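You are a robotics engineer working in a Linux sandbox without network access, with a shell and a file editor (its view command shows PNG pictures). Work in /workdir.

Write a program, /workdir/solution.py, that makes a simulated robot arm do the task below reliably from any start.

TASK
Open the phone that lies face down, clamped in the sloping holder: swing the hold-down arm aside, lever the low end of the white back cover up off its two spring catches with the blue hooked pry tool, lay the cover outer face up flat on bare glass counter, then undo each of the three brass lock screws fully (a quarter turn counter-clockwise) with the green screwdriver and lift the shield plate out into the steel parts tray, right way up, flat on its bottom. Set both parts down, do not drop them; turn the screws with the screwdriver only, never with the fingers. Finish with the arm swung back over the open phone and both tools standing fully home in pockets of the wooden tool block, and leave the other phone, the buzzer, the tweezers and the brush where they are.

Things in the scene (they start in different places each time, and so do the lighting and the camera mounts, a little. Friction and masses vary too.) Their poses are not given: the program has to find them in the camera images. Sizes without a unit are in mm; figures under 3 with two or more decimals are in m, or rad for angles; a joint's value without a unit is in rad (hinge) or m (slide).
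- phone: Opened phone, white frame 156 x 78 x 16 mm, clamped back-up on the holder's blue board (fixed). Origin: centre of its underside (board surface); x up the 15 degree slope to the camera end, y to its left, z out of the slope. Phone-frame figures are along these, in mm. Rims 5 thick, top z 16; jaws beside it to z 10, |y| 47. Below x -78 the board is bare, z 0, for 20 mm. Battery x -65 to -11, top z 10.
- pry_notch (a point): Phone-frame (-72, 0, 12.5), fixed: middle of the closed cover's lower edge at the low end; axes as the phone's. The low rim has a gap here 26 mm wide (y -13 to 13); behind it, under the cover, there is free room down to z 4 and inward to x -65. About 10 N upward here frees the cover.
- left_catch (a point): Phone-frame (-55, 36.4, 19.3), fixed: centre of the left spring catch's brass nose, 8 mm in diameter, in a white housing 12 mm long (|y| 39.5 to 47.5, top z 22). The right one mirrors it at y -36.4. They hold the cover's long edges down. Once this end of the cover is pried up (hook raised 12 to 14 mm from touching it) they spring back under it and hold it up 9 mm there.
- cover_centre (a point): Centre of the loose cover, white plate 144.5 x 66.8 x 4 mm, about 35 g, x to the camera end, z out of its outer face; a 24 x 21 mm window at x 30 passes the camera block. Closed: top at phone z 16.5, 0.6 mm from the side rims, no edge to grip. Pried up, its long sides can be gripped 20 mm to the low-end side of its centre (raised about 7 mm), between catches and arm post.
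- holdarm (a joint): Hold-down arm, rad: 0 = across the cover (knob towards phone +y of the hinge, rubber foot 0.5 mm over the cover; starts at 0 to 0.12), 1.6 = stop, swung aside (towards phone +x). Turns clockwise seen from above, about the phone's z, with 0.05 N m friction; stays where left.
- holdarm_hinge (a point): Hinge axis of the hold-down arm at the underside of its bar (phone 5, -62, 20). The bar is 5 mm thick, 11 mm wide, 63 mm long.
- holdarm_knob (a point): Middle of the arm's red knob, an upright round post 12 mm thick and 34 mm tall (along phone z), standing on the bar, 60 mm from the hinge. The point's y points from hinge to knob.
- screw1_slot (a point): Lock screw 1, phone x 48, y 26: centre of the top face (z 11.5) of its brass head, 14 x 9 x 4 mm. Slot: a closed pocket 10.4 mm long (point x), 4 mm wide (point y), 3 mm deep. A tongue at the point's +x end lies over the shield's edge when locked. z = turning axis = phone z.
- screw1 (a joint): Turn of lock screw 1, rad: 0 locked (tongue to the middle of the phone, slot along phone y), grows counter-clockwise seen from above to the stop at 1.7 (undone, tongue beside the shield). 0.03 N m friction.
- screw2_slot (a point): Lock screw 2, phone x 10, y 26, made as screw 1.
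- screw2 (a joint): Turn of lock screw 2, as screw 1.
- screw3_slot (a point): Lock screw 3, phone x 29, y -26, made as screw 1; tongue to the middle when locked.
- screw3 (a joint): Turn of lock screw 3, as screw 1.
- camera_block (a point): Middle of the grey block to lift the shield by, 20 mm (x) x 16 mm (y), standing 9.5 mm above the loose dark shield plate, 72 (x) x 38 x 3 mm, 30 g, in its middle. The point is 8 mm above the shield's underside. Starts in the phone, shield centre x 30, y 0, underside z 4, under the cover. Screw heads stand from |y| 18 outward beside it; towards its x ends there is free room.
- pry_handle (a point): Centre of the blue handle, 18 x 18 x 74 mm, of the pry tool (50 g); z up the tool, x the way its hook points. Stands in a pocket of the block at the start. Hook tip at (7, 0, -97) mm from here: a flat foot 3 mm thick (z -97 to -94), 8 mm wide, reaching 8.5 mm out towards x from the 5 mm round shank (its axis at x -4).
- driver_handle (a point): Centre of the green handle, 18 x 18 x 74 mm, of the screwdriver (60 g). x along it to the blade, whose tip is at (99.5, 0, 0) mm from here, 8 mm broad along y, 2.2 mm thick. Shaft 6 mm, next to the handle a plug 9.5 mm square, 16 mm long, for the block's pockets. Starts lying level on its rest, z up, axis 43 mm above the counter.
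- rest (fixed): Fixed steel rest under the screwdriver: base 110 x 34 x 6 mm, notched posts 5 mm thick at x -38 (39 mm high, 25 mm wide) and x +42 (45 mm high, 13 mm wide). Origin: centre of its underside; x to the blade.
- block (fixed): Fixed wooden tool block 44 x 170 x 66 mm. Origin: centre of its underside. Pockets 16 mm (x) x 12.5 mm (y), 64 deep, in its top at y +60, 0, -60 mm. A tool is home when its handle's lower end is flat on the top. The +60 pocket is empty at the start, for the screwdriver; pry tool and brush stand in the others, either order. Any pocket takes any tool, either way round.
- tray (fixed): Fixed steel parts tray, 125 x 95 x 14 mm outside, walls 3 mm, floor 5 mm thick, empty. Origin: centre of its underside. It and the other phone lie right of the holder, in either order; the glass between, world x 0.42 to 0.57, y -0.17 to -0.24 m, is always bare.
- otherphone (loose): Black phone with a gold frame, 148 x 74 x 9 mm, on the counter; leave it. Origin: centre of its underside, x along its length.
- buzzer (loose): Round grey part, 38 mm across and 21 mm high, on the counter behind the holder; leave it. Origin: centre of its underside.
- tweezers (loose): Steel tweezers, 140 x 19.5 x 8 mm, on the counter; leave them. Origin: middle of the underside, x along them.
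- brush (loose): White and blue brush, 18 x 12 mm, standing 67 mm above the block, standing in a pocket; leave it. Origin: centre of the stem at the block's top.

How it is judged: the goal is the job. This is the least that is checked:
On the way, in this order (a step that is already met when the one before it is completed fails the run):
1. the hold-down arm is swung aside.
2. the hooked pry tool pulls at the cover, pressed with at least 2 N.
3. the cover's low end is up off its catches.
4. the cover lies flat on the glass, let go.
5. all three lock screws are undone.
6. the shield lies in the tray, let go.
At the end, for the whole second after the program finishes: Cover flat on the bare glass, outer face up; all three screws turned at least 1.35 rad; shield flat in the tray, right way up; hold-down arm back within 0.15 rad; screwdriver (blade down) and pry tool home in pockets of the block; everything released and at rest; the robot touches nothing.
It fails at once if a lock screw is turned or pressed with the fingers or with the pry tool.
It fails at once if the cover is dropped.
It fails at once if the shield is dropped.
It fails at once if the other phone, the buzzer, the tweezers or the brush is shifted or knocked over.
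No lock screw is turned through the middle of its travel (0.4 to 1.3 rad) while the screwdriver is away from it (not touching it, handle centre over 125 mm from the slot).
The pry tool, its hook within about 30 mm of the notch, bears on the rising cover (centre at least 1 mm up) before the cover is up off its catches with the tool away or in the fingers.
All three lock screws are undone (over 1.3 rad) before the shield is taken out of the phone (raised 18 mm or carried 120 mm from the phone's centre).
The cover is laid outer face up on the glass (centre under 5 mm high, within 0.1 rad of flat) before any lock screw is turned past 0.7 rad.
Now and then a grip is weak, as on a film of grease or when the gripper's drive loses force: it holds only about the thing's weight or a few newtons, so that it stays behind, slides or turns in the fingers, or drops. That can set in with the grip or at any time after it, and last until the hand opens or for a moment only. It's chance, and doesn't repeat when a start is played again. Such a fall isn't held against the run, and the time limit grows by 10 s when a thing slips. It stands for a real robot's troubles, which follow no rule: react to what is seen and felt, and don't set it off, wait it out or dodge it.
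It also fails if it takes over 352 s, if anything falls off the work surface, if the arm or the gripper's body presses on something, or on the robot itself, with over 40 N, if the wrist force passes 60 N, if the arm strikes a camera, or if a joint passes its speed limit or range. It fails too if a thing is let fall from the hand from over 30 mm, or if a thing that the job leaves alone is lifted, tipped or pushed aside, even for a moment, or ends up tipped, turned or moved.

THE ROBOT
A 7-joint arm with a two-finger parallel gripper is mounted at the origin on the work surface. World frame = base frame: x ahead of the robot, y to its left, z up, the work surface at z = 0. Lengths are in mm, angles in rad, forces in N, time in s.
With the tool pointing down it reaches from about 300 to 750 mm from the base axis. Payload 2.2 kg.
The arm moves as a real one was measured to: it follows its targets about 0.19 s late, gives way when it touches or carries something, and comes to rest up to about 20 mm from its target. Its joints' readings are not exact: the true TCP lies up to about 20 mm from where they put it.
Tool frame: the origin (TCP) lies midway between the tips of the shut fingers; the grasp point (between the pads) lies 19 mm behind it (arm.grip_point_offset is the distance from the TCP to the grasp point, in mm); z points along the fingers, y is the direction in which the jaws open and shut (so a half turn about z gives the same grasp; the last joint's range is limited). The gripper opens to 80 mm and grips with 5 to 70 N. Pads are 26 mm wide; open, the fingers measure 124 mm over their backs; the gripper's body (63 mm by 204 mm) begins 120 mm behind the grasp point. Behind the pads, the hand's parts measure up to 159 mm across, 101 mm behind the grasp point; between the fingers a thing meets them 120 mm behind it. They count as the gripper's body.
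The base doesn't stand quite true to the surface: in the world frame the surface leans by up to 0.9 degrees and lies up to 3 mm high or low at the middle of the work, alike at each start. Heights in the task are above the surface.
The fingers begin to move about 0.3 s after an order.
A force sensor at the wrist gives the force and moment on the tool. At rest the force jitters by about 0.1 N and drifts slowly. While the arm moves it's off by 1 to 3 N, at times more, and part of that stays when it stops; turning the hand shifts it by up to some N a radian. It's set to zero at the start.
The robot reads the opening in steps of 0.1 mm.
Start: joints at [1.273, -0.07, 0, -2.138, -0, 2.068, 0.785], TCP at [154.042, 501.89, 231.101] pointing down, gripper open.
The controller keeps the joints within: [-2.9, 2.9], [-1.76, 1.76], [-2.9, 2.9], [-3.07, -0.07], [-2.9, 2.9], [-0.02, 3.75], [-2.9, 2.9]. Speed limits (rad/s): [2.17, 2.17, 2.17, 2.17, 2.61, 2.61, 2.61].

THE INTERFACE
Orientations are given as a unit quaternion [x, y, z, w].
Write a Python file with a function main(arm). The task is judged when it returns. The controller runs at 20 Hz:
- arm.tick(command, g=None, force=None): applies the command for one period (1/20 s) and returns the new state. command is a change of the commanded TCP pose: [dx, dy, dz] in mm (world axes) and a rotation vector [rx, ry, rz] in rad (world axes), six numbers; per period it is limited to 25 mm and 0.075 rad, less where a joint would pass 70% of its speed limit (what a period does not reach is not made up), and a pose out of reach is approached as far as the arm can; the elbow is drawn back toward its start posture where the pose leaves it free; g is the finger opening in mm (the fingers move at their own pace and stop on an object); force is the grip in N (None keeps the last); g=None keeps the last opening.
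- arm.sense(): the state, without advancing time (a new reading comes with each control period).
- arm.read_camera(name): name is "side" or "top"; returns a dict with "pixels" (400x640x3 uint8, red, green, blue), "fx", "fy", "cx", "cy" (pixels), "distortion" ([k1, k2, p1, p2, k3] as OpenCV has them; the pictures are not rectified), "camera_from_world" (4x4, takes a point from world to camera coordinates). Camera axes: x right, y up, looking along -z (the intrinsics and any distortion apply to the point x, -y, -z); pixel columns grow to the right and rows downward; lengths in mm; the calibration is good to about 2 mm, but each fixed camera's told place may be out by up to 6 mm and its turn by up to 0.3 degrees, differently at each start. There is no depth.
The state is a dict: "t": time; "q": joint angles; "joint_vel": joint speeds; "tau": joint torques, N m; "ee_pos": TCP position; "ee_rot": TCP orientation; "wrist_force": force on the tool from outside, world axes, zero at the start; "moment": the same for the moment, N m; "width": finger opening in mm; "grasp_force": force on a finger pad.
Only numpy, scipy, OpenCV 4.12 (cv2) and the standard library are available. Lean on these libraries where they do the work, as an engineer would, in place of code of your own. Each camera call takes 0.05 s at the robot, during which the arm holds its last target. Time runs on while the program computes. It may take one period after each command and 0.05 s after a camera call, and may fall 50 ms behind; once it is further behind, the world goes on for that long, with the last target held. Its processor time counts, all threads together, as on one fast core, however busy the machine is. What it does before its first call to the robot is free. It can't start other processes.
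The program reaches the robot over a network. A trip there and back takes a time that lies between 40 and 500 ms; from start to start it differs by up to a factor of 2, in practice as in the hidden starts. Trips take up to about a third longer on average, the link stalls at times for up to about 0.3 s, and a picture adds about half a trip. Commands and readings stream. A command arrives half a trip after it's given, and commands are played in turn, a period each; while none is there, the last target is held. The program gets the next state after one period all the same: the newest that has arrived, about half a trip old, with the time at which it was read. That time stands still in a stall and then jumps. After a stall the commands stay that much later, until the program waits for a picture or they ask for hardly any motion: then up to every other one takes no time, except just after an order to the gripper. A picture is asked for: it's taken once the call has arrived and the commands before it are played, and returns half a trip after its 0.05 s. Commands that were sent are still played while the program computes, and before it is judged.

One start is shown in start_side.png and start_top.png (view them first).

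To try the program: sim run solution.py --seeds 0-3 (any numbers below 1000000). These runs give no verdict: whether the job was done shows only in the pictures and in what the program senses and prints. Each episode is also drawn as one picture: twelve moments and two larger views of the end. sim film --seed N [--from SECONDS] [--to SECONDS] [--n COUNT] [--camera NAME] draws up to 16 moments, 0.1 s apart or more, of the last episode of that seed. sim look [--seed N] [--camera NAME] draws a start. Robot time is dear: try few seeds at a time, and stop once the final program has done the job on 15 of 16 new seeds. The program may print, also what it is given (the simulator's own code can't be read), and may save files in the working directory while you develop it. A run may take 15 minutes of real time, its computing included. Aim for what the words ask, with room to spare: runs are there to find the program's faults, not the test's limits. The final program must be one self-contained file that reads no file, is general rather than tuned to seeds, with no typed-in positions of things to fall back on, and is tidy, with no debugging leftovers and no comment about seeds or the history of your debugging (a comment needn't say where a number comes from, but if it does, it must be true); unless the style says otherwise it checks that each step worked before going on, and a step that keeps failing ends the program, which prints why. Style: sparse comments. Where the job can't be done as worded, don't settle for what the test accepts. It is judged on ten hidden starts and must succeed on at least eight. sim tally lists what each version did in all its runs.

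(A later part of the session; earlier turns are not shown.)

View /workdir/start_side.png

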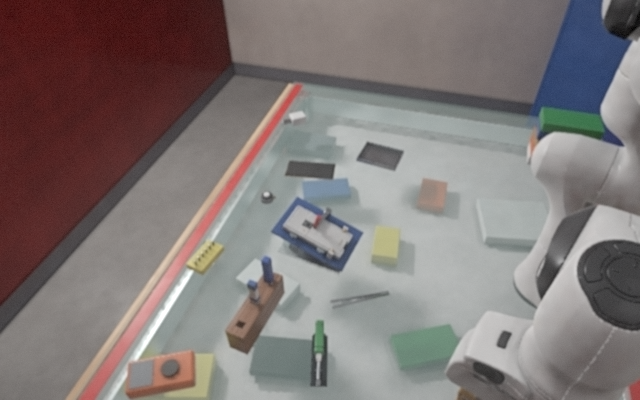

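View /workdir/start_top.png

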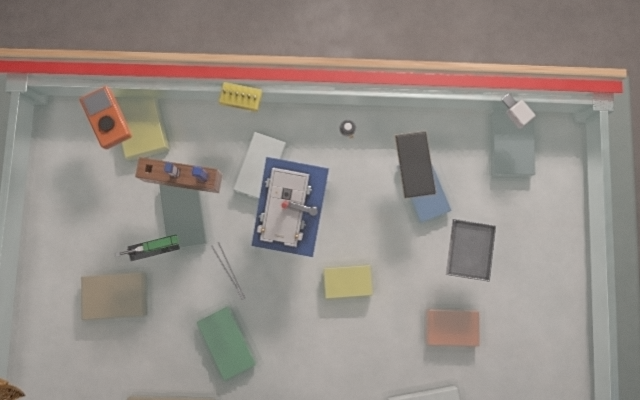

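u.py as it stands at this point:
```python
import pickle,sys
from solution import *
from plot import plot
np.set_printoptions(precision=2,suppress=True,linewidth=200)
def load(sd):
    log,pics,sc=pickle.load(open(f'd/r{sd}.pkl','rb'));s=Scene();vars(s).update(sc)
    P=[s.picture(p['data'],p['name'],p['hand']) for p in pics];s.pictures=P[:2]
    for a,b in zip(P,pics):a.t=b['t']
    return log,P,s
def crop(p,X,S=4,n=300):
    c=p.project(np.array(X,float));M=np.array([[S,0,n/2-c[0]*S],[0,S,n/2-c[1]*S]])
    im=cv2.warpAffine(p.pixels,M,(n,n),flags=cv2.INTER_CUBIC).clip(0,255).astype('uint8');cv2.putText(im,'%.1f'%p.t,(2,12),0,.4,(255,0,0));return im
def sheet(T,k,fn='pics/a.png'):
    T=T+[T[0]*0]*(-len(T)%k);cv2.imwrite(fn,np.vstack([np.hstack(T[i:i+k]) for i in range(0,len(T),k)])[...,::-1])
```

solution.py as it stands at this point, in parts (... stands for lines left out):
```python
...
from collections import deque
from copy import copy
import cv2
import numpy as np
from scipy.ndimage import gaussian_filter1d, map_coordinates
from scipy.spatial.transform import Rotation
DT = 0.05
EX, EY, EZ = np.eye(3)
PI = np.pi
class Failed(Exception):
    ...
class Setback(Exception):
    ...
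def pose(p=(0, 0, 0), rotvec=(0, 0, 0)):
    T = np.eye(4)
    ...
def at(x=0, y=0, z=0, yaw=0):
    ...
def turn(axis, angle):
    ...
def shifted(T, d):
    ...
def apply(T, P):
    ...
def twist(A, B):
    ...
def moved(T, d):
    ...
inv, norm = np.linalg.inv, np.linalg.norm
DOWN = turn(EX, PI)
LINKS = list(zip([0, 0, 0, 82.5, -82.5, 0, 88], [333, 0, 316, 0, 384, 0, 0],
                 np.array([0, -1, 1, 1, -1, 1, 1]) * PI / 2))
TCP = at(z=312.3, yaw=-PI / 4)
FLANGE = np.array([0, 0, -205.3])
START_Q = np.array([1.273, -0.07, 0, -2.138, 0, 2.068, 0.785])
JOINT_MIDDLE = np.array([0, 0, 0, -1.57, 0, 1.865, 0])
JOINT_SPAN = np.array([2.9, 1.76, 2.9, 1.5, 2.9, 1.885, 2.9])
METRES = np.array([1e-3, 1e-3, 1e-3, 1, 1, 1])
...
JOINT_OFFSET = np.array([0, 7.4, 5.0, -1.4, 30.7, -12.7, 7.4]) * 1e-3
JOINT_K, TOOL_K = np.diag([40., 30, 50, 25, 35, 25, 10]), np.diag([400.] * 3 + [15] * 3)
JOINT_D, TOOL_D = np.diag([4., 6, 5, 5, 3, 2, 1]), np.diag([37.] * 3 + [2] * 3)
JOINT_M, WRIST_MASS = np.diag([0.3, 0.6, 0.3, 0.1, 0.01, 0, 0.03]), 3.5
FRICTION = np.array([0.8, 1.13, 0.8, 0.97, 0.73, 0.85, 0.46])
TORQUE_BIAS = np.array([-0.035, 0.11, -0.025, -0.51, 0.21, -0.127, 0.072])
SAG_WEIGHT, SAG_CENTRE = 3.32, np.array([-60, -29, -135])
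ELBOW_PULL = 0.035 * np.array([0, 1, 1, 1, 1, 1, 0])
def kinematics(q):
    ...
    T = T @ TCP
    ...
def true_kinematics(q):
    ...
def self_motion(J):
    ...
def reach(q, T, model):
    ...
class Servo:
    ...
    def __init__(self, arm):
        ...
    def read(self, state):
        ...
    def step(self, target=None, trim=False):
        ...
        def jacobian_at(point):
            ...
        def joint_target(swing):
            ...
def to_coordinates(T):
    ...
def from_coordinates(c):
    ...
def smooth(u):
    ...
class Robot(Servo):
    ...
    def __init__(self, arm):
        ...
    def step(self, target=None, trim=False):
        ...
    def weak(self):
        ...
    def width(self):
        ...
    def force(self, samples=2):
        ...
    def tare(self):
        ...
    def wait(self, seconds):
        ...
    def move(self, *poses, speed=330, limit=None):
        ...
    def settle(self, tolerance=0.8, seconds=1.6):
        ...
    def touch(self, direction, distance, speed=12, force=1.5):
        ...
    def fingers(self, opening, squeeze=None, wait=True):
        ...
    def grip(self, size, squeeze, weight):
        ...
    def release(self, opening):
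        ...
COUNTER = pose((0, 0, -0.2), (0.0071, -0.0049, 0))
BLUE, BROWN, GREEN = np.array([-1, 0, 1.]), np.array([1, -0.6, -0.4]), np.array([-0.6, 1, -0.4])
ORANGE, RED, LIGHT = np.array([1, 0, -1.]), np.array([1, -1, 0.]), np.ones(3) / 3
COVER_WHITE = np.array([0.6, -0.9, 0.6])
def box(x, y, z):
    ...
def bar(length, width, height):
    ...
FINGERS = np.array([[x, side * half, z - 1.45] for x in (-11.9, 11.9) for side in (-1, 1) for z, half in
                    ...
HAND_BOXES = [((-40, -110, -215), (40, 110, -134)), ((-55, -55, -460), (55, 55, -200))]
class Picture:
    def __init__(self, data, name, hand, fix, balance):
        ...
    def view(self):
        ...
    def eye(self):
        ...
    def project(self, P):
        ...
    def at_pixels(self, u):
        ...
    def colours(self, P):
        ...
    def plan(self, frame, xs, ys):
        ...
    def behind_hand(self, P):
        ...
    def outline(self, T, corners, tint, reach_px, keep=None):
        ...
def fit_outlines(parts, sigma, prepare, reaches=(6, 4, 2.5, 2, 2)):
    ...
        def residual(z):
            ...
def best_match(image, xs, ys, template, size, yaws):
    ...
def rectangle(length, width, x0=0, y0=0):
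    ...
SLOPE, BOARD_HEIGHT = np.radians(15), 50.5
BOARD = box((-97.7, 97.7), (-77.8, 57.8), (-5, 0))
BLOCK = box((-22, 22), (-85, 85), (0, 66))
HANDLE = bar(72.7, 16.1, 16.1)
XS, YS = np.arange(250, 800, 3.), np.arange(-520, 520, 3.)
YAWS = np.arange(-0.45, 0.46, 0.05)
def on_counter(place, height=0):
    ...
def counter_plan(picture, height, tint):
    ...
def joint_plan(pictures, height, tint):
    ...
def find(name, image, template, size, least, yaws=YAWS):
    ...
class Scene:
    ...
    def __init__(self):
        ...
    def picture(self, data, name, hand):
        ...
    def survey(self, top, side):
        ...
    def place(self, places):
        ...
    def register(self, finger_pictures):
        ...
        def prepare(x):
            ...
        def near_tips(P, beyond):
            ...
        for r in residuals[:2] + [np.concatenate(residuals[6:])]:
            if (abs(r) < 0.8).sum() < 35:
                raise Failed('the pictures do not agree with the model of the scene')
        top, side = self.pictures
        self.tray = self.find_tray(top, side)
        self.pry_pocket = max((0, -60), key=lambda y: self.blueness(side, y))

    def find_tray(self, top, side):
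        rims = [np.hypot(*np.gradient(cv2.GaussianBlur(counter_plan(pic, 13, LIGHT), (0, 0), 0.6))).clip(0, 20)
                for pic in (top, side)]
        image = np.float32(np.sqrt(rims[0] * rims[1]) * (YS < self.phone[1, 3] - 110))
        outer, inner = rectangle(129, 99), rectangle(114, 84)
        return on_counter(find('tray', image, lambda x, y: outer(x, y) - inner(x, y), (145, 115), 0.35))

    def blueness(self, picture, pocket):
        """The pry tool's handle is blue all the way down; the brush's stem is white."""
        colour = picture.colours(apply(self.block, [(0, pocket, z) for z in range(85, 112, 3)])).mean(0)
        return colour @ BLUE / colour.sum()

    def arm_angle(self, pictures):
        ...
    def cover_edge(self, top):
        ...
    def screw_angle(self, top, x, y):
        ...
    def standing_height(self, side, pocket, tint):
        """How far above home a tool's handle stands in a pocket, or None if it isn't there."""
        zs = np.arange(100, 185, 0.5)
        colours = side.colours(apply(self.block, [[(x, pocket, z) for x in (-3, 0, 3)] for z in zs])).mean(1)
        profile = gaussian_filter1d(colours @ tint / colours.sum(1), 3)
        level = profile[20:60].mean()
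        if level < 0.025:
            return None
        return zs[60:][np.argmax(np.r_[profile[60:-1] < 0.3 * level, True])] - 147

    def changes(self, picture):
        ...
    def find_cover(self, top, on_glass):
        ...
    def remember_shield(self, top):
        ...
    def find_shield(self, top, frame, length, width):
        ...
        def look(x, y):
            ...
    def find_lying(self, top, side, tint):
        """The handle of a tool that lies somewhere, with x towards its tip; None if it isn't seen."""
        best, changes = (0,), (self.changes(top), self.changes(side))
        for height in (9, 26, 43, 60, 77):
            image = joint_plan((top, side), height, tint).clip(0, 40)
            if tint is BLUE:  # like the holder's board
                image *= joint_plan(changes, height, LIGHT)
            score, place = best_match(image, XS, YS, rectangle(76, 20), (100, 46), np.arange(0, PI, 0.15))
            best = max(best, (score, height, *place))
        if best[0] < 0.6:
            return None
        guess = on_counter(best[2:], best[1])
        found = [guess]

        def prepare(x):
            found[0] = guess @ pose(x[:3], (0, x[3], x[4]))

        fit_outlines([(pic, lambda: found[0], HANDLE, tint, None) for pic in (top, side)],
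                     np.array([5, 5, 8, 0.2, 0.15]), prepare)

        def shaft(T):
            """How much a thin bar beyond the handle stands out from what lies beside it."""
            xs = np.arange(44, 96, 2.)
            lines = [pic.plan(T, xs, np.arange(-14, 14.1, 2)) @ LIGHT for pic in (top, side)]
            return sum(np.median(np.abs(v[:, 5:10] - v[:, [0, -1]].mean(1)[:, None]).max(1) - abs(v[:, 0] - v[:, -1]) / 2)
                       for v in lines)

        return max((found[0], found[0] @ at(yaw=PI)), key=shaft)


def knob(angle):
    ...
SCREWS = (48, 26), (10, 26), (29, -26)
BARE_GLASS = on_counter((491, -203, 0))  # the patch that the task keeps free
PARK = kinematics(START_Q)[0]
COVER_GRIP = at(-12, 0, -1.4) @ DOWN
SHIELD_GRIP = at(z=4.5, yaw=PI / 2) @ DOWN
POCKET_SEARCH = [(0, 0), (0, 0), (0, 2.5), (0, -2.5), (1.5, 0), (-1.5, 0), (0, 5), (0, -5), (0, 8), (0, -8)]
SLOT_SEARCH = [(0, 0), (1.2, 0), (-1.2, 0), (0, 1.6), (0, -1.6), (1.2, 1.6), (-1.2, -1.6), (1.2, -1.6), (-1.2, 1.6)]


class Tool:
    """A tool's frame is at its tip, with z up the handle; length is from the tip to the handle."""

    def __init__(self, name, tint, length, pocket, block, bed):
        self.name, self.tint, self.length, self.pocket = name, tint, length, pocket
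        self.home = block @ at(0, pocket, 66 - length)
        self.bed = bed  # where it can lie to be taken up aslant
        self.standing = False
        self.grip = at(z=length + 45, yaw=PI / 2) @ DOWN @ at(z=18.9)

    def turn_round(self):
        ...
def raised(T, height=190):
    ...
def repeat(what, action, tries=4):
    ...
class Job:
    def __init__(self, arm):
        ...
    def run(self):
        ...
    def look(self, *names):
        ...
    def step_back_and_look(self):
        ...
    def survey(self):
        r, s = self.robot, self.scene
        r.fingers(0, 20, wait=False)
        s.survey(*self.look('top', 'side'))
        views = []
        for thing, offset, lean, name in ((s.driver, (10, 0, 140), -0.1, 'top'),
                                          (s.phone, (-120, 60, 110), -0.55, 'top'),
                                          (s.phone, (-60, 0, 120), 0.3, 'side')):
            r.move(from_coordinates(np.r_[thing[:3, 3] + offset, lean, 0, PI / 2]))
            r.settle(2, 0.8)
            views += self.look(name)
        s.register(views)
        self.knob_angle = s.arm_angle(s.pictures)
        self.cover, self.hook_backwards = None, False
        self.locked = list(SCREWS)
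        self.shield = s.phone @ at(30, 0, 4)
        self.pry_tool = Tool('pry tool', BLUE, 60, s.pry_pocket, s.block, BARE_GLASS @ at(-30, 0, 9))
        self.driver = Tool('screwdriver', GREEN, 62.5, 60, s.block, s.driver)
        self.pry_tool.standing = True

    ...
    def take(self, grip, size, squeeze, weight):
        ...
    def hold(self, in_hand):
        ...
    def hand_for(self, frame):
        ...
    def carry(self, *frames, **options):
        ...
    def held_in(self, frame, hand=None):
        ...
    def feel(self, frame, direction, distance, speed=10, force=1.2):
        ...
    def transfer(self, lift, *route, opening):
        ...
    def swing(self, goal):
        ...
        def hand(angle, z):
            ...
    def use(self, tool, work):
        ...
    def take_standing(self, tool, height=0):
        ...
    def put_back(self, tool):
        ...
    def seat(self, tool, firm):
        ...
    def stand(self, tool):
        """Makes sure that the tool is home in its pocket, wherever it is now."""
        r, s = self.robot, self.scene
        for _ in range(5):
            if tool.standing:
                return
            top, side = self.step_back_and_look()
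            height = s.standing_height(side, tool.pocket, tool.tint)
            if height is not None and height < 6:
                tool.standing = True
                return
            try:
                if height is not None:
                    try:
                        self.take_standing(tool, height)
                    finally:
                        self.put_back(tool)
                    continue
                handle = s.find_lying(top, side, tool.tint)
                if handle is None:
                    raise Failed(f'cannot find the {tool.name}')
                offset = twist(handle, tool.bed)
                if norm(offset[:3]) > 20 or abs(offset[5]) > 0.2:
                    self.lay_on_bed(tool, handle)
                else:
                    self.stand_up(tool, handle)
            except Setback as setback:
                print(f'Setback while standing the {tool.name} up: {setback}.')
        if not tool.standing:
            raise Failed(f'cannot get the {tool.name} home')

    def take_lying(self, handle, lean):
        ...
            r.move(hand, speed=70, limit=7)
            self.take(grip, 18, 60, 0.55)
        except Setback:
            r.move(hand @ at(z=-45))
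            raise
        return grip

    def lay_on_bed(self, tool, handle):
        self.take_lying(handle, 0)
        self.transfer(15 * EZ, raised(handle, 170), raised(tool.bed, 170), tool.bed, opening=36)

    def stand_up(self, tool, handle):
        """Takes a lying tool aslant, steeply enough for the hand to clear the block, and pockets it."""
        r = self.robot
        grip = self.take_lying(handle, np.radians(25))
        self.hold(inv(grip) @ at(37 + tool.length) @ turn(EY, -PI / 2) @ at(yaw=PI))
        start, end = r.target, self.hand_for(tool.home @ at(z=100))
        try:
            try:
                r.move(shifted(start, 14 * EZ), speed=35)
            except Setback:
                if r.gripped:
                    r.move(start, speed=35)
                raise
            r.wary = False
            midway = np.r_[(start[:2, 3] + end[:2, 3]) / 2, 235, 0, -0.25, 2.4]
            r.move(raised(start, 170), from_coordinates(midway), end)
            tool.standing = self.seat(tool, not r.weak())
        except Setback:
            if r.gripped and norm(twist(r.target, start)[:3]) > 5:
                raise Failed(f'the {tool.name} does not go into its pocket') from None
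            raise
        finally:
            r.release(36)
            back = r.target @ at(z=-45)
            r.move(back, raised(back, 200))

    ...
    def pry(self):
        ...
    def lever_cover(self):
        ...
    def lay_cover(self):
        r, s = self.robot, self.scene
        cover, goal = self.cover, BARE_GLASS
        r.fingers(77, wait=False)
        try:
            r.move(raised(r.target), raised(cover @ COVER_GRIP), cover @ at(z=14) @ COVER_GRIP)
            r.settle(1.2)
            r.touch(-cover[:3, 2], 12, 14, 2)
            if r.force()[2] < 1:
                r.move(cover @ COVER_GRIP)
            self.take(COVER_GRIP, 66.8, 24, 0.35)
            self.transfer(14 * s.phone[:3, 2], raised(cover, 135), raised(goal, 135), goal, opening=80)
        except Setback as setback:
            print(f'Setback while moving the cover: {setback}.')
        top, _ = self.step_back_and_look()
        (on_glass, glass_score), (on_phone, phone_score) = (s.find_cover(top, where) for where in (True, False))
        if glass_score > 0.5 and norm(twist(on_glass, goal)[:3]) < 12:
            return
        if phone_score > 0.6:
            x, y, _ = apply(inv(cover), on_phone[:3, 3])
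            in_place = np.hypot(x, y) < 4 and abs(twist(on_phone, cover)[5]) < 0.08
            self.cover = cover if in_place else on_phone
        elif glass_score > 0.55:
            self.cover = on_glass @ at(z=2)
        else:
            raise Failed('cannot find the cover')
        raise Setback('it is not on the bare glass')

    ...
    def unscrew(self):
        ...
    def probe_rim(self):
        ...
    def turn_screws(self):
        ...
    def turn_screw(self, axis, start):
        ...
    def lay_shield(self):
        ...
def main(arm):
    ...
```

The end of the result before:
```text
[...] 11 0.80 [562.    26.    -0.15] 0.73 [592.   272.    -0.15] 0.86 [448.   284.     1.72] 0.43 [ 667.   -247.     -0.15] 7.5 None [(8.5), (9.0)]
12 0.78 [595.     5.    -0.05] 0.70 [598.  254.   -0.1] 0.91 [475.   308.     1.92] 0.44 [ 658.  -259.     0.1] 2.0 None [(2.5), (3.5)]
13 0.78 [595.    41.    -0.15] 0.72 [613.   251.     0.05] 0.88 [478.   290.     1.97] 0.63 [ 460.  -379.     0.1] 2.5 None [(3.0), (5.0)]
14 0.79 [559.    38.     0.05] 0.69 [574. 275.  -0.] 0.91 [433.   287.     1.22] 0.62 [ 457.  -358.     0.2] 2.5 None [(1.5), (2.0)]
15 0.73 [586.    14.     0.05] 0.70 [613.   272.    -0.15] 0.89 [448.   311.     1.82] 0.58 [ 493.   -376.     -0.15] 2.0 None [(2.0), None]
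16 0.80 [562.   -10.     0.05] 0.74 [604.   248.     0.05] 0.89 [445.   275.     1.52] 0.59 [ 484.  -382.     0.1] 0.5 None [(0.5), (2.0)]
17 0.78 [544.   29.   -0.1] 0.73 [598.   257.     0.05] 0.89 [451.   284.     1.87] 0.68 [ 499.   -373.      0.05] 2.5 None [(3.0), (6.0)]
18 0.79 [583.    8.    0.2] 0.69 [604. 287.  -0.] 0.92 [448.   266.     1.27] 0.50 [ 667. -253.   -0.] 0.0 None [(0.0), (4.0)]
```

```bash
cd /workdir; sed -i 's/True\])\] - 147/True])] - 151/; s/(145, 115), 0.35)/(145, 115), 0.28)/' src/b_vision.py; sed -i 's/height < 6:/height < 9:/' src/c_task.py; cat src/a_robot.py src/b_vision.py src/c_task.py > solution.py
cat > c10.py <<'E'
from u import *
import solution
f0=solution.best_match
def f(im,xs,ys,*a):
    o=f0(im,xs,ys,*a);m=np.hypot(*np.meshgrid(xs-o[1][0],ys-o[1][1],indexing='ij'))>95;o2=f0(np.float32(im*m),xs,ys,*a);print('%.2f/%.2f'%(o[0],o2[0]),end=' ');return o
solution.best_match=f
for sd in range(19):
    log,P,s=load(sd);s.find_tray(*P[:2])
E
python3 c10.py
cat > src/inj.py <<'E'

_st2=Servo.step
INJ=dict(n=0,t0=None,done=0,k=0)
def step(self,target=None,trim=False):
    I=INJ
    if self.load>0 and I['t0'] is None:I['t0']=self.state['t'];I['n']+=1
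    if self.load==0:I['t0']=None
    f=sys._getframe(1);tag=[]
    while f:tag.append(f.f_code.co_name);f=f.f_back
    if I['done']<len(PLAN) and I['t0'] and PLAN[I['done']][0] in tag and self.state['t']-I['t0']>PLAN[I['done']][1]:
        I['done']+=1;I['k']=10;I['w']=self.state['width']+9;print('INJECT',self.pose[:3,3])
    keep=self.opening
    if I['k']>0:I['k']-=1;self.opening=min(80,I['w'])
    w=self.wary;_st2(self,target,trim);self.opening=keep
Servo.step=step
E
cat > inj.sh <<'E'
#!/bin/bash
cd /workdir; (cat solution.py src/dev.py; echo "PLAN=$2"; cat src/inj.py) > ti$1.py
sim run ti$1.py --seeds $1 > out$1.txt 2>&1
awk '/^seed [0-9]+: /{s=$2;sub(":","",s)} /LOGFILE/{system("mv "$2" d/r"s".pkl");next} {print}' out$1.txt
E
chmod +x inj.sh
./inj.sh 20 "[('lever_cover',1.6)]" > o20 & ./inj.sh 21 "[('probe_rim',1.8)]" > o21 & ./inj.sh 22 "[('lay_cover',1.0),('lay_shield',1.3)]" > o22 & ./inj.sh 23 "[('lay_cover',3.0),('lay_shield',3.2)]" >o23; wait; cat o20 o21 o22 o23
```

```text
0.53/0.35 0.47/0.37 0.57/0.37 0.48/0.36 0.55/0.35 0.65/0.34 0.64/0.34 0.63/0.38 0.52/0.35 0.62/0.35 0.66/0.32 0.43/0.36 0.44/0.35 0.63/0.36 0.62/0.39 0.57/0.33 0.59/0.31 0.68/0.37 0.50/0.36 seed 20: ran (150.58 s, 6.05 s of it while the program computed)
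  peaks (forces smoothed over 0.04 s; joint_speed as a share of its limit): {'wrist_N': 51.52, 'joint_speed': 0.7}
  printed:
    arm_a 0.08 | arm_a 1.6 | grip 15.7@31 | [33] INJECT [587.13 254.99 179.97]
    [35] Setback while putting the pry tool back: it slipped out of the fingers.
    [36] Setback while trying to pry the cover up: the grip went weak.
    stand None | lying (array([478.42, 275.39,  53.58]), array([ 0.88, -0.11, -0.47])) | grip 15.6@47 | [ 0.19 -0.15  1.81] | stand None | lying (array([ 462.71, -202.92,   16.86]), array([ 1.  ,  0.02, -0.  ])) | [75] Setback while standing the pry tool up: the fingers closed to 1 mm, not to 18 mm.
    stand None | lying (array([ 465.24, -178.7 ,   16.54]), array([ 0.98, -0.19,  0.04])) | [91] The grip feels weak; taking it again.
    [93] The grip feels weak; taking it again.
    grip 11.9@95 | [1.93 0.58 9.55] | stand None | lying (array([ 461.78, -202.89,   16.7 ]), array([1.  , 0.  , 0.01])) | grip 10.7@120 | seat [ 12.74 -68.1   26.57]
     | stand None | lying (array([581.21, -78.38,  44.13]), array([-0.98,  0.18, -0.08])) | [149] Setback while standing the pry tool up: something is in the way.
    [149] Stopped: cannot get the pry tool home
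    weak (t, after grip, force, until): [[33.5, 2.3, 0.0, 34.4]]
seed 20 drawn, picture: /workdir/pics/film_53_20.png
1 run
seed 21: ran (219.95 s, 4.17 s of it while the program computed)
  peaks (forces smoothed over 0.04 s; joint_speed as a share of its limit): {'wrist_N': 6.17, 'joint_speed': 0.56}
  printed:
    arm_a 0.04 | arm_a 1.58 | grip 15.7@30 | seat [1.04 0.03 2.39]
     | [49] Setback while trying to pry the cover up: the grip went weak.
    stand 3.5 | grip 15.0@59 | [-88.33  -0.     0.88] | [-71.24   0.     5.2 ] | seat [ 1.62  1.02 -0.23]
     | grip 60.6@99 | [ 0.29 -0.16  0.98] | cover [ 493. -201.    1.] 0.74 | cover [459. 104.  41.] 0.43 | grip 14.1@119 | seat [ 3.2   1.1  -1.67]
     | grip 15.0@142 | [144] INJECT [601.9  343.01 183.03]
    [145] Setback while putting the screwdriver back: it slipped out of the fingers.
    [147] Setback at the screws: the grip went weak.
    stand None | lying (array([450.37, 365.64,  13.63]), array([0.99, 0.12, 0.02])) | grip 13.1@158 | [ 0.24 -0.4   2.05] | stand None | lying (array([440.32, 263.36,  51.34]), array([0.01, 0.98, 0.21])) | grip 13.7@180 | seat [ 7.71 -5.12 15.77]
     | stand None | lying (array([498.05, 325.16,  14.65]), array([-0.99, -0.15,  0.02])) | grip 13.8@214 | [218] Stopped: a pose is out of reach
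    weak (t, after grip, force, until): [[35.1, 4.6, 3.5, 35.2], [144.6, 2.4, 0.0, 145.2]]
seed 21 drawn, picture: /workdir/pics/film_54_21.png
1 run
seed 22: ran (126.13 s, 1.6 s of it while the program computed)
  peaks (forces smoothed over 0.04 s; joint_speed as a share of its limit): {'wrist_N': 17.42, 'joint_speed': 0.43}
  printed:
    arm_a 0.12 | arm_a 1.58 | grip 15.7@30 | [-87.88   0.25   0.91] | [-71.15   0.02   4.95] | seat [ 1.44  1.08 -0.33]
     | grip 63.9@68 | [70] INJECT [528.59  -5.59  81.52]
    [73] Setback while moving the cover: it slipped out of the fingers.
    cover [ 592. -120.    2.] 0.45 | cover [545.  -4.  69.] 0.68 | [78] Setback while trying to lay the cover down: it is not on the bare glass.
    [89] Setback while moving the cover: the fingers closed to 22 mm, not to 67 mm.
    cover [ 592. -120.    2.] 0.46 | cover [547.  -8.  69.] 0.65 | [93] Setback while trying to lay the cover down: it is not on the bare glass.
    [105] Setback while moving the cover: the fingers closed to 1 mm, not to 67 mm.
    cover [ 592. -120.    2.] 0.46 | cover [550.  -8.  70.] 0.64 | [110] Setback while trying to lay the cover down: it is not on the bare glass.
    [120] Setback while moving the cover: the fingers closed to 1 mm, not to 67 mm.
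    cover [ 592. -120.    2.] 0.45 | cover [547.  -8.  69.] 0.62 | [124] Setback while trying to lay the cover down: it is not on the bare glass.
    [124] Stopped: cannot lay the cover down: it is not on the bare glass
    weak (t, after grip, force, until): [[70.1, 1.5, 0.0, 70.9]]
seed 22 drawn, picture: /workdir/pics/film_52_22.png
1 run
seed 23: ran (219.33 s, 1.29 s of it while the program computed)
  peaks (forces smoothed over 0.04 s; joint_speed as a share of its limit): {'wrist_N': 7.9, 'joint_speed': 0.5}
  printed:
    arm_a 0.1 | arm_a 1.58 | [30] The grip feels weak; taking it again.
    grip 15.0@32 | [-88.93  -0.03   0.54] | [-70.73   0.1    5.4 ] | seat [-1.   -0.77 -0.64]
     | grip 60.6@70 | [73] INJECT [ 477.69 -203.52  113.36]
    [77] Setback while moving the cover: it slipped out of the fingers.
    cover [ 493. -201.    1.] 0.79 | cover [513.  61.  55.] 0.41 | grip 14.3@88 | seat [3.4  1.42 0.09]
     | grip 15.0@112 | [75.25 23.96 16.25] | [73.06 24.1  12.71] | [67.58 29.47 13.17] | [73.52 23.79 13.07] | [68.17 32.98 13.25] | [0.11 0.12 8.6 ] | [0.06 0.04 8.57] | [ 0.42 -0.01  8.57] | seat [ 1.69  1.08 -0.59]
     | screw 1.71 | screw 1.71 | screw 1.68 | grip 14.4@189 | [192] INJECT [ 504.86 -318.07  140.13]
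    [195] Setback while moving the shield: it slipped out of the fingers.
    shield [ 488. -358.    4.] 0.80 | arm_a 0.02 | stand 0.5 | stand 4.5 | [218] Done.
    weak (t, after grip, force, until): [[73.7, 3.5, 0.0, 74.4], [192.6, 3.8, 0.0, 193.2]]
seed 23 drawn, picture: /workdir/pics/film_51_23.png
1 run
```

```bash
cd /workdir; python3 - <<'E'
from u import *
T=[]
log,P,s=load(20);print([(p.name[0],p.t) for p in P])
for k,X in((7,(478,275,50)),(9,(462,-203,10)),(11,(462,-190,10)),(13,(462,-203,10)),(15,(581,-78,40))):T+=[crop(p,X,3.5) for p in P[k:k+2]]
F=np.array([norm(l['wrist_force']-l['zero']) for l in log]);print([(l['t'],l['tag'],l['P'][:3,3]) for l,f in zip(log,F) if f>25][:3])
log,P,s=load(21);print([(p.name[0],p.t) for p in P])
for k,X in((-6,(450,365,13)),(-4,(440,263,50)),(-2,(498,325,14))):T+=[crop(p,X,3.5) for p in P[k:][:2]]
log,P,s=load(22)
for k in(7,9):T+=[crop(p,s.phone[:3,3],2.8) for p in P[k:k+2]]
sheet(T,4)
E
```

View /workdir/pics/a.png

```text
[('t', 0.625), ('s', 0.625), ('t', 4.425), ('t', 6.6917), ('s', 10.125), ('t', 24.275), ('s', 24.275), ('t', 39.4667), ('s', 39.4667), ('t', 62.6167), ('s', 62.6167), ('t', 79.8333), ('s', 79.8333), ('t', 109.2333), ('s', 109.2333), ('t', 141.175), ('s', 141.175)]
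[(127.3, 'step<step<move<stand_up<stand<use<pry<repeat<run', array([578.99, 189.72, 152.64])), (127.35, 'step<step<move<stand_up<stand<use<pry<repeat<run', array([580.8 , 190.41, 152.46])), (127.4, 'step<step<move<stand_up<stand<use<pry<repeat<run', array([581.92, 191.14, 152.52]))]
[('t', 0.6167), ('s', 0.6167), ('t', 4.1917), ('t', 6.3833), ('s', 9.85), ('t', 23.5833), ('s', 23.5833), ('t', 52.5167), ('s', 52.5167), ('t', 112.4917), ('s', 112.4917), ('t', 113.0083), ('t', 150.0333), ('s', 150.0333), ('t', 171.5417), ('s', 171.5417), ('t', 206.8833), ('s', 206.8833)]
```

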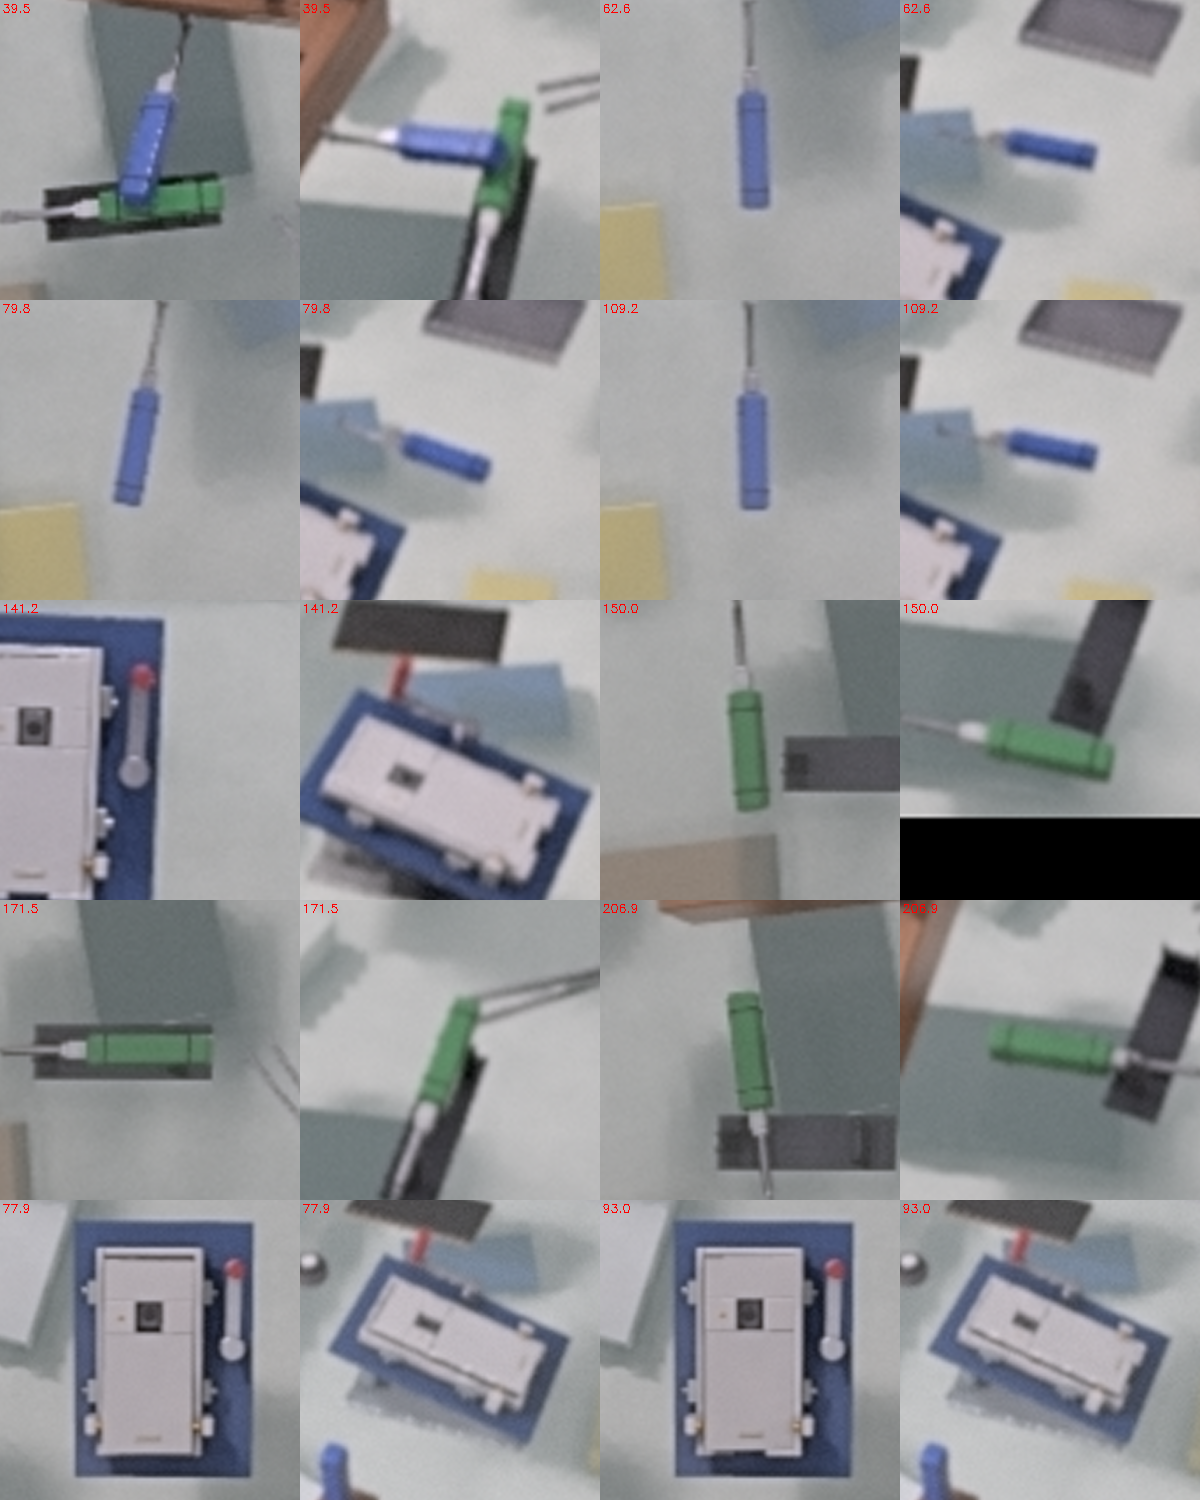

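```bash
cd /workdir; python3 - <<'E'
s=open('src/b_vision.py').read()
a=s.index("        image = np.float32(np.sqrt(rims");b=s.index("    def blueness")
s=s[:a]+'''        edges = np.float32(np.sqrt(rims[0] * rims[1]) * (YS < self.phone[1, 3] - 110))
        x, y = np.mgrid[-28:29, -28:29] * 3.
        sides = [rectangle(110, 7, 0, d) for d in (-46, 46)] + [rectangle(7, 80, d) for d in (-61, 61)]
        best = (0,)
        for yaw in YAWS:
            u, v = np.cos(yaw) * x + np.sin(yaw) * y, np.cos(yaw) * y - np.sin(yaw) * x
            kernels = [np.float32(k / k.sum()) for k in (f(u, v) for f in sides + [rectangle(96, 66)])]
            *rim, floor = [cv2.filter2D(edges, -1, k) for k in kernels]
            score = (np.min(rim, 0) + np.mean(rim, 0)) / 2 - floor
            i, j = np.unravel_index(score.argmax(), score.shape)
            best = max(best, (score[i, j], XS[i], YS[j], yaw))
        if best[0] < 2:
            raise Failed('cannot find the tray')
        return on_counter(best[1:])

'''+s[b:]
s=s.replace("        if best[0] < 0.6:\n","        if best[0] < 0.7:\n")
s=s.replace("""                     np.array([5, 5, 8, 0.2, 0.15]), prepare)
""","""                     np.array([5, 5, 8, 0.2, 0.15]), prepare)
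        level = inv(COUNTER) @ found[0]
        if level[2, 3] < 20 and abs(level[2, 0]) < 0.12:
            guess = on_counter((*level[:2, 3], np.arctan2(level[1, 0], level[0, 0])), 9)
            fit_outlines([(top, lambda: found[0], HANDLE, tint, None)], np.array([5, 5, 0, 0, 0.1]), prepare)
""")
open('src/b_vision.py','w').write(s)

s=open('src/c_task.py').read()
s=s.replace("def __init__(self, name, tint, length, pocket, block, bed):","def __init__(self, name, tint, length, pocket, block):").replace("        self.bed = bed  # where it can lie to be taken up aslant\n","")
s=s.replace(", s.block, BARE_GLASS @ at(-30, 0, 9))",", s.block)").replace("60, s.block, s.driver)","60, s.block)")
s=s.replace("""                offset = twist(handle, tool.bed)
                if norm(offset[:3]) > 20 or abs(offset[5]) > 0.2:
                    self.lay_on_bed(tool, handle)
                else:
                    self.stand_up(tool, handle)
""","""                self.pick_up(tool, handle)
""")
s=s.replace("""    def lay_on_bed(self, tool, handle):
        self.take_lying(handle, 0)
        self.transfer(15 * EZ, raised(handle, 170), raised(tool.bed, 170), tool.bed, opening=36)
""","""    def pick_up(self, tool, handle):
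        \"\"\"A fallen tool is first laid in the open, in front of the holder, and stood up from there.\"\"\"
        s = self.scene
        clearing = on_counter((s.phone[0, 3] - 175, s.phone[1, 3] - 100, PI / 2), 9)
        from_rest, from_clearing = twist(handle, s.driver), twist(handle, clearing)
        if norm(from_rest[:3]) < 4 and norm(from_rest[3:]) < 0.1:
            self.stand_up(tool, s.driver)
        elif norm(from_clearing[:3]) < 20 and norm(from_clearing[3:]) < 0.3:
            self.stand_up(tool, handle)
        else:
            self.take_lying(handle, 0)
            self.transfer(15 * EZ, raised(handle, 175), raised(clearing, 175), clearing, opening=36)
""")
s=s.replace("midway = np.r_[(start[:2, 3] + end[:2, 3]) / 2, 235, 0, -0.25, 2.4]","midway = np.r_[apply(tool.home, (-125, -10, 0))[:2], 225, 0, -0.25, 2.4]").replace("r.move(raised(start, 170), from_coordinates(midway), end)","r.move(raised(start, 180), from_coordinates(midway), end)")
s=s.replace("""        cover, goal = self.cover, BARE_GLASS
""","""        cover, goal, gripped = self.cover, BARE_GLASS, False
""").replace("""            self.take(COVER_GRIP, 66.8, 24, 0.35)
""","""            self.take(COVER_GRIP, 66.8, 24, 0.35)
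            gripped = True
""").replace("""            in_place = np.hypot(x, y) < 4 and abs(twist(on_phone, cover)[5]) < 0.08
            self.cover = cover if in_place else on_phone
""","""            if np.hypot(x, y) > 7 or abs(twist(on_phone, cover)[5]) > 0.08:
                self.cover = on_phone
            elif not gripped:  # it has sunk back between the catches
                repeat('pry the cover up again', self.pry, 2)
""")
open('src/c_task.py','w').write(s)
E
cat src/a_robot.py src/b_vision.py src/c_task.py > solution.py
cat > c10.py <<'E'
from u import *
import solution,inspect,textwrap
src=textwrap.dedent(inspect.getsource(Scene.find_tray)).replace("def find_tray(self, top, side):","def ft(self,top,side,ex=None):").replace("        i, j = np","        if ex is not None:score=score*(np.hypot(*np.meshgrid(XS-ex[1],YS-ex[2],indexing='ij'))>25)\n        i, j = np").replace("best[0] < 2","0").replace("on_counter(best[1:])","best")
exec(src)
for sd in range(24):
    log,P,s=load(sd);a=ft(s,*P[:2]);b=ft(s,*P[:2],a);print(sd,np.array(a),np.array(b),s.tray[:2,3] if hasattr(s,'tray') else '')
f0=solution.best_match;sc=[]
def f(*a):
    o=f0(*a);sc.append(round(float(o[0]),2));return o
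solution.best_match=f
for sd,ks,t in((20,(7,9,11,13,15),BLUE),(21,(-6,-4,-2),GREEN)):
    log,P,s=load(sd)
    for k in ks:
        sc.clear();o=s.find_lying(*P[k:][:2],t);print(sc,None if o is None else ((inv(COUNTER)@o)[:3,3],o[:3,0]))
E
python3 c10.py
```

```text
0 [   7.94  664.   -250.     -0.15] [   3.63  496.   -358.      0.05] [ 664.   -250.01]
1 [   9.29  502.   -364.     -0.  ] [   3.41  709.   -172.     -0.25] [ 502. -364.]
2 [   7.78  667.   -244.      0.1 ] [   3.04  460.   -373.     -0.25] [ 667.   -244.01]
3 [   6.33  667.   -253.     -0.05] [   3.44  499.   -370.     -0.  ] [ 667. -262.]
4 [   6.89  661.   -250.     -0.  ] [   3.67  475.   -361.     -0.  ] [ 664.   -256.01]
5 [  10.82  457.   -361.     -0.  ] [   3.53  703.   -163.      0.35] [ 457. -361.]
6 [   9.47  475.   -367.     -0.05] [   3.56  655.   -250.      0.25] [ 478. -367.]
7 [   9.44  481.   -370.     -0.25] [   3.86  646.   -247.     -0.  ] [ 481. -370.]
8 [   7.47  655.   -262.     -0.15] [   3.28  532.   -280.      0.25] [ 658. -262.]
9 [   7.99  460.   -370.     -0.  ] [   3.42  655.   -250.     -0.25] [ 460. -373.]
10 [   9.1   487.   -376.      0.15] [   3.14  673.   -253.     -0.2 ] [ 487. -379.]
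11 [   4.85  667.   -250.     -0.25] [   3.39  472.   -364.      0.15] [ 667.   -247.01]
12 [   8.25  658.   -256.      0.1 ] [   3.55  466.   -355.     -0.05] [ 658. -259.]
13 [   8.43  460.   -376.      0.05] [   3.46  649.   -247.      0.15] [ 460. -379.]
14 [   8.78  457.   -355.      0.15] [   3.45  655.   -235.      0.15] [ 457. -358.]
15 [   8.62  493.   -376.     -0.15] [   3.59  529.   -277.      0.35] 
16 [   8.37  484.   -379.      0.1 ] [   3.18  700.   -469.      0.05] [ 484. -382.]
17 [  10.81  499.   -373.      0.05] [   3.87  646.   -244.      0.1 ] [ 499. -373.]
18 [   6.68  667.   -250.     -0.2 ] [   3.81  481.   -367.      0.45] [ 667.   -253.01]
Traceback (most recent call last):
  File "/workdir/c10.py", line 6, in <module>
    log,P,s=load(sd);a=ft(s,*P[:2]);b=ft(s,*P[:2],a);print(sd,np.array(a),np.array(b),s.tray[:2,3] if hasattr(s,'tray') else '')
            ~~~~^^^^
  File "/workdir/u.py", line 6, in load
    log,pics,sc=pickle.load(open(f'd/r{sd}.pkl','rb'));s=Scene();vars(s).update(sc)
                            ~~~~^^^^^^^^^^^^^^^^^^^^^
FileNotFoundError: [Errno 2] No such file or directory: 'd/r19.pkl'
```

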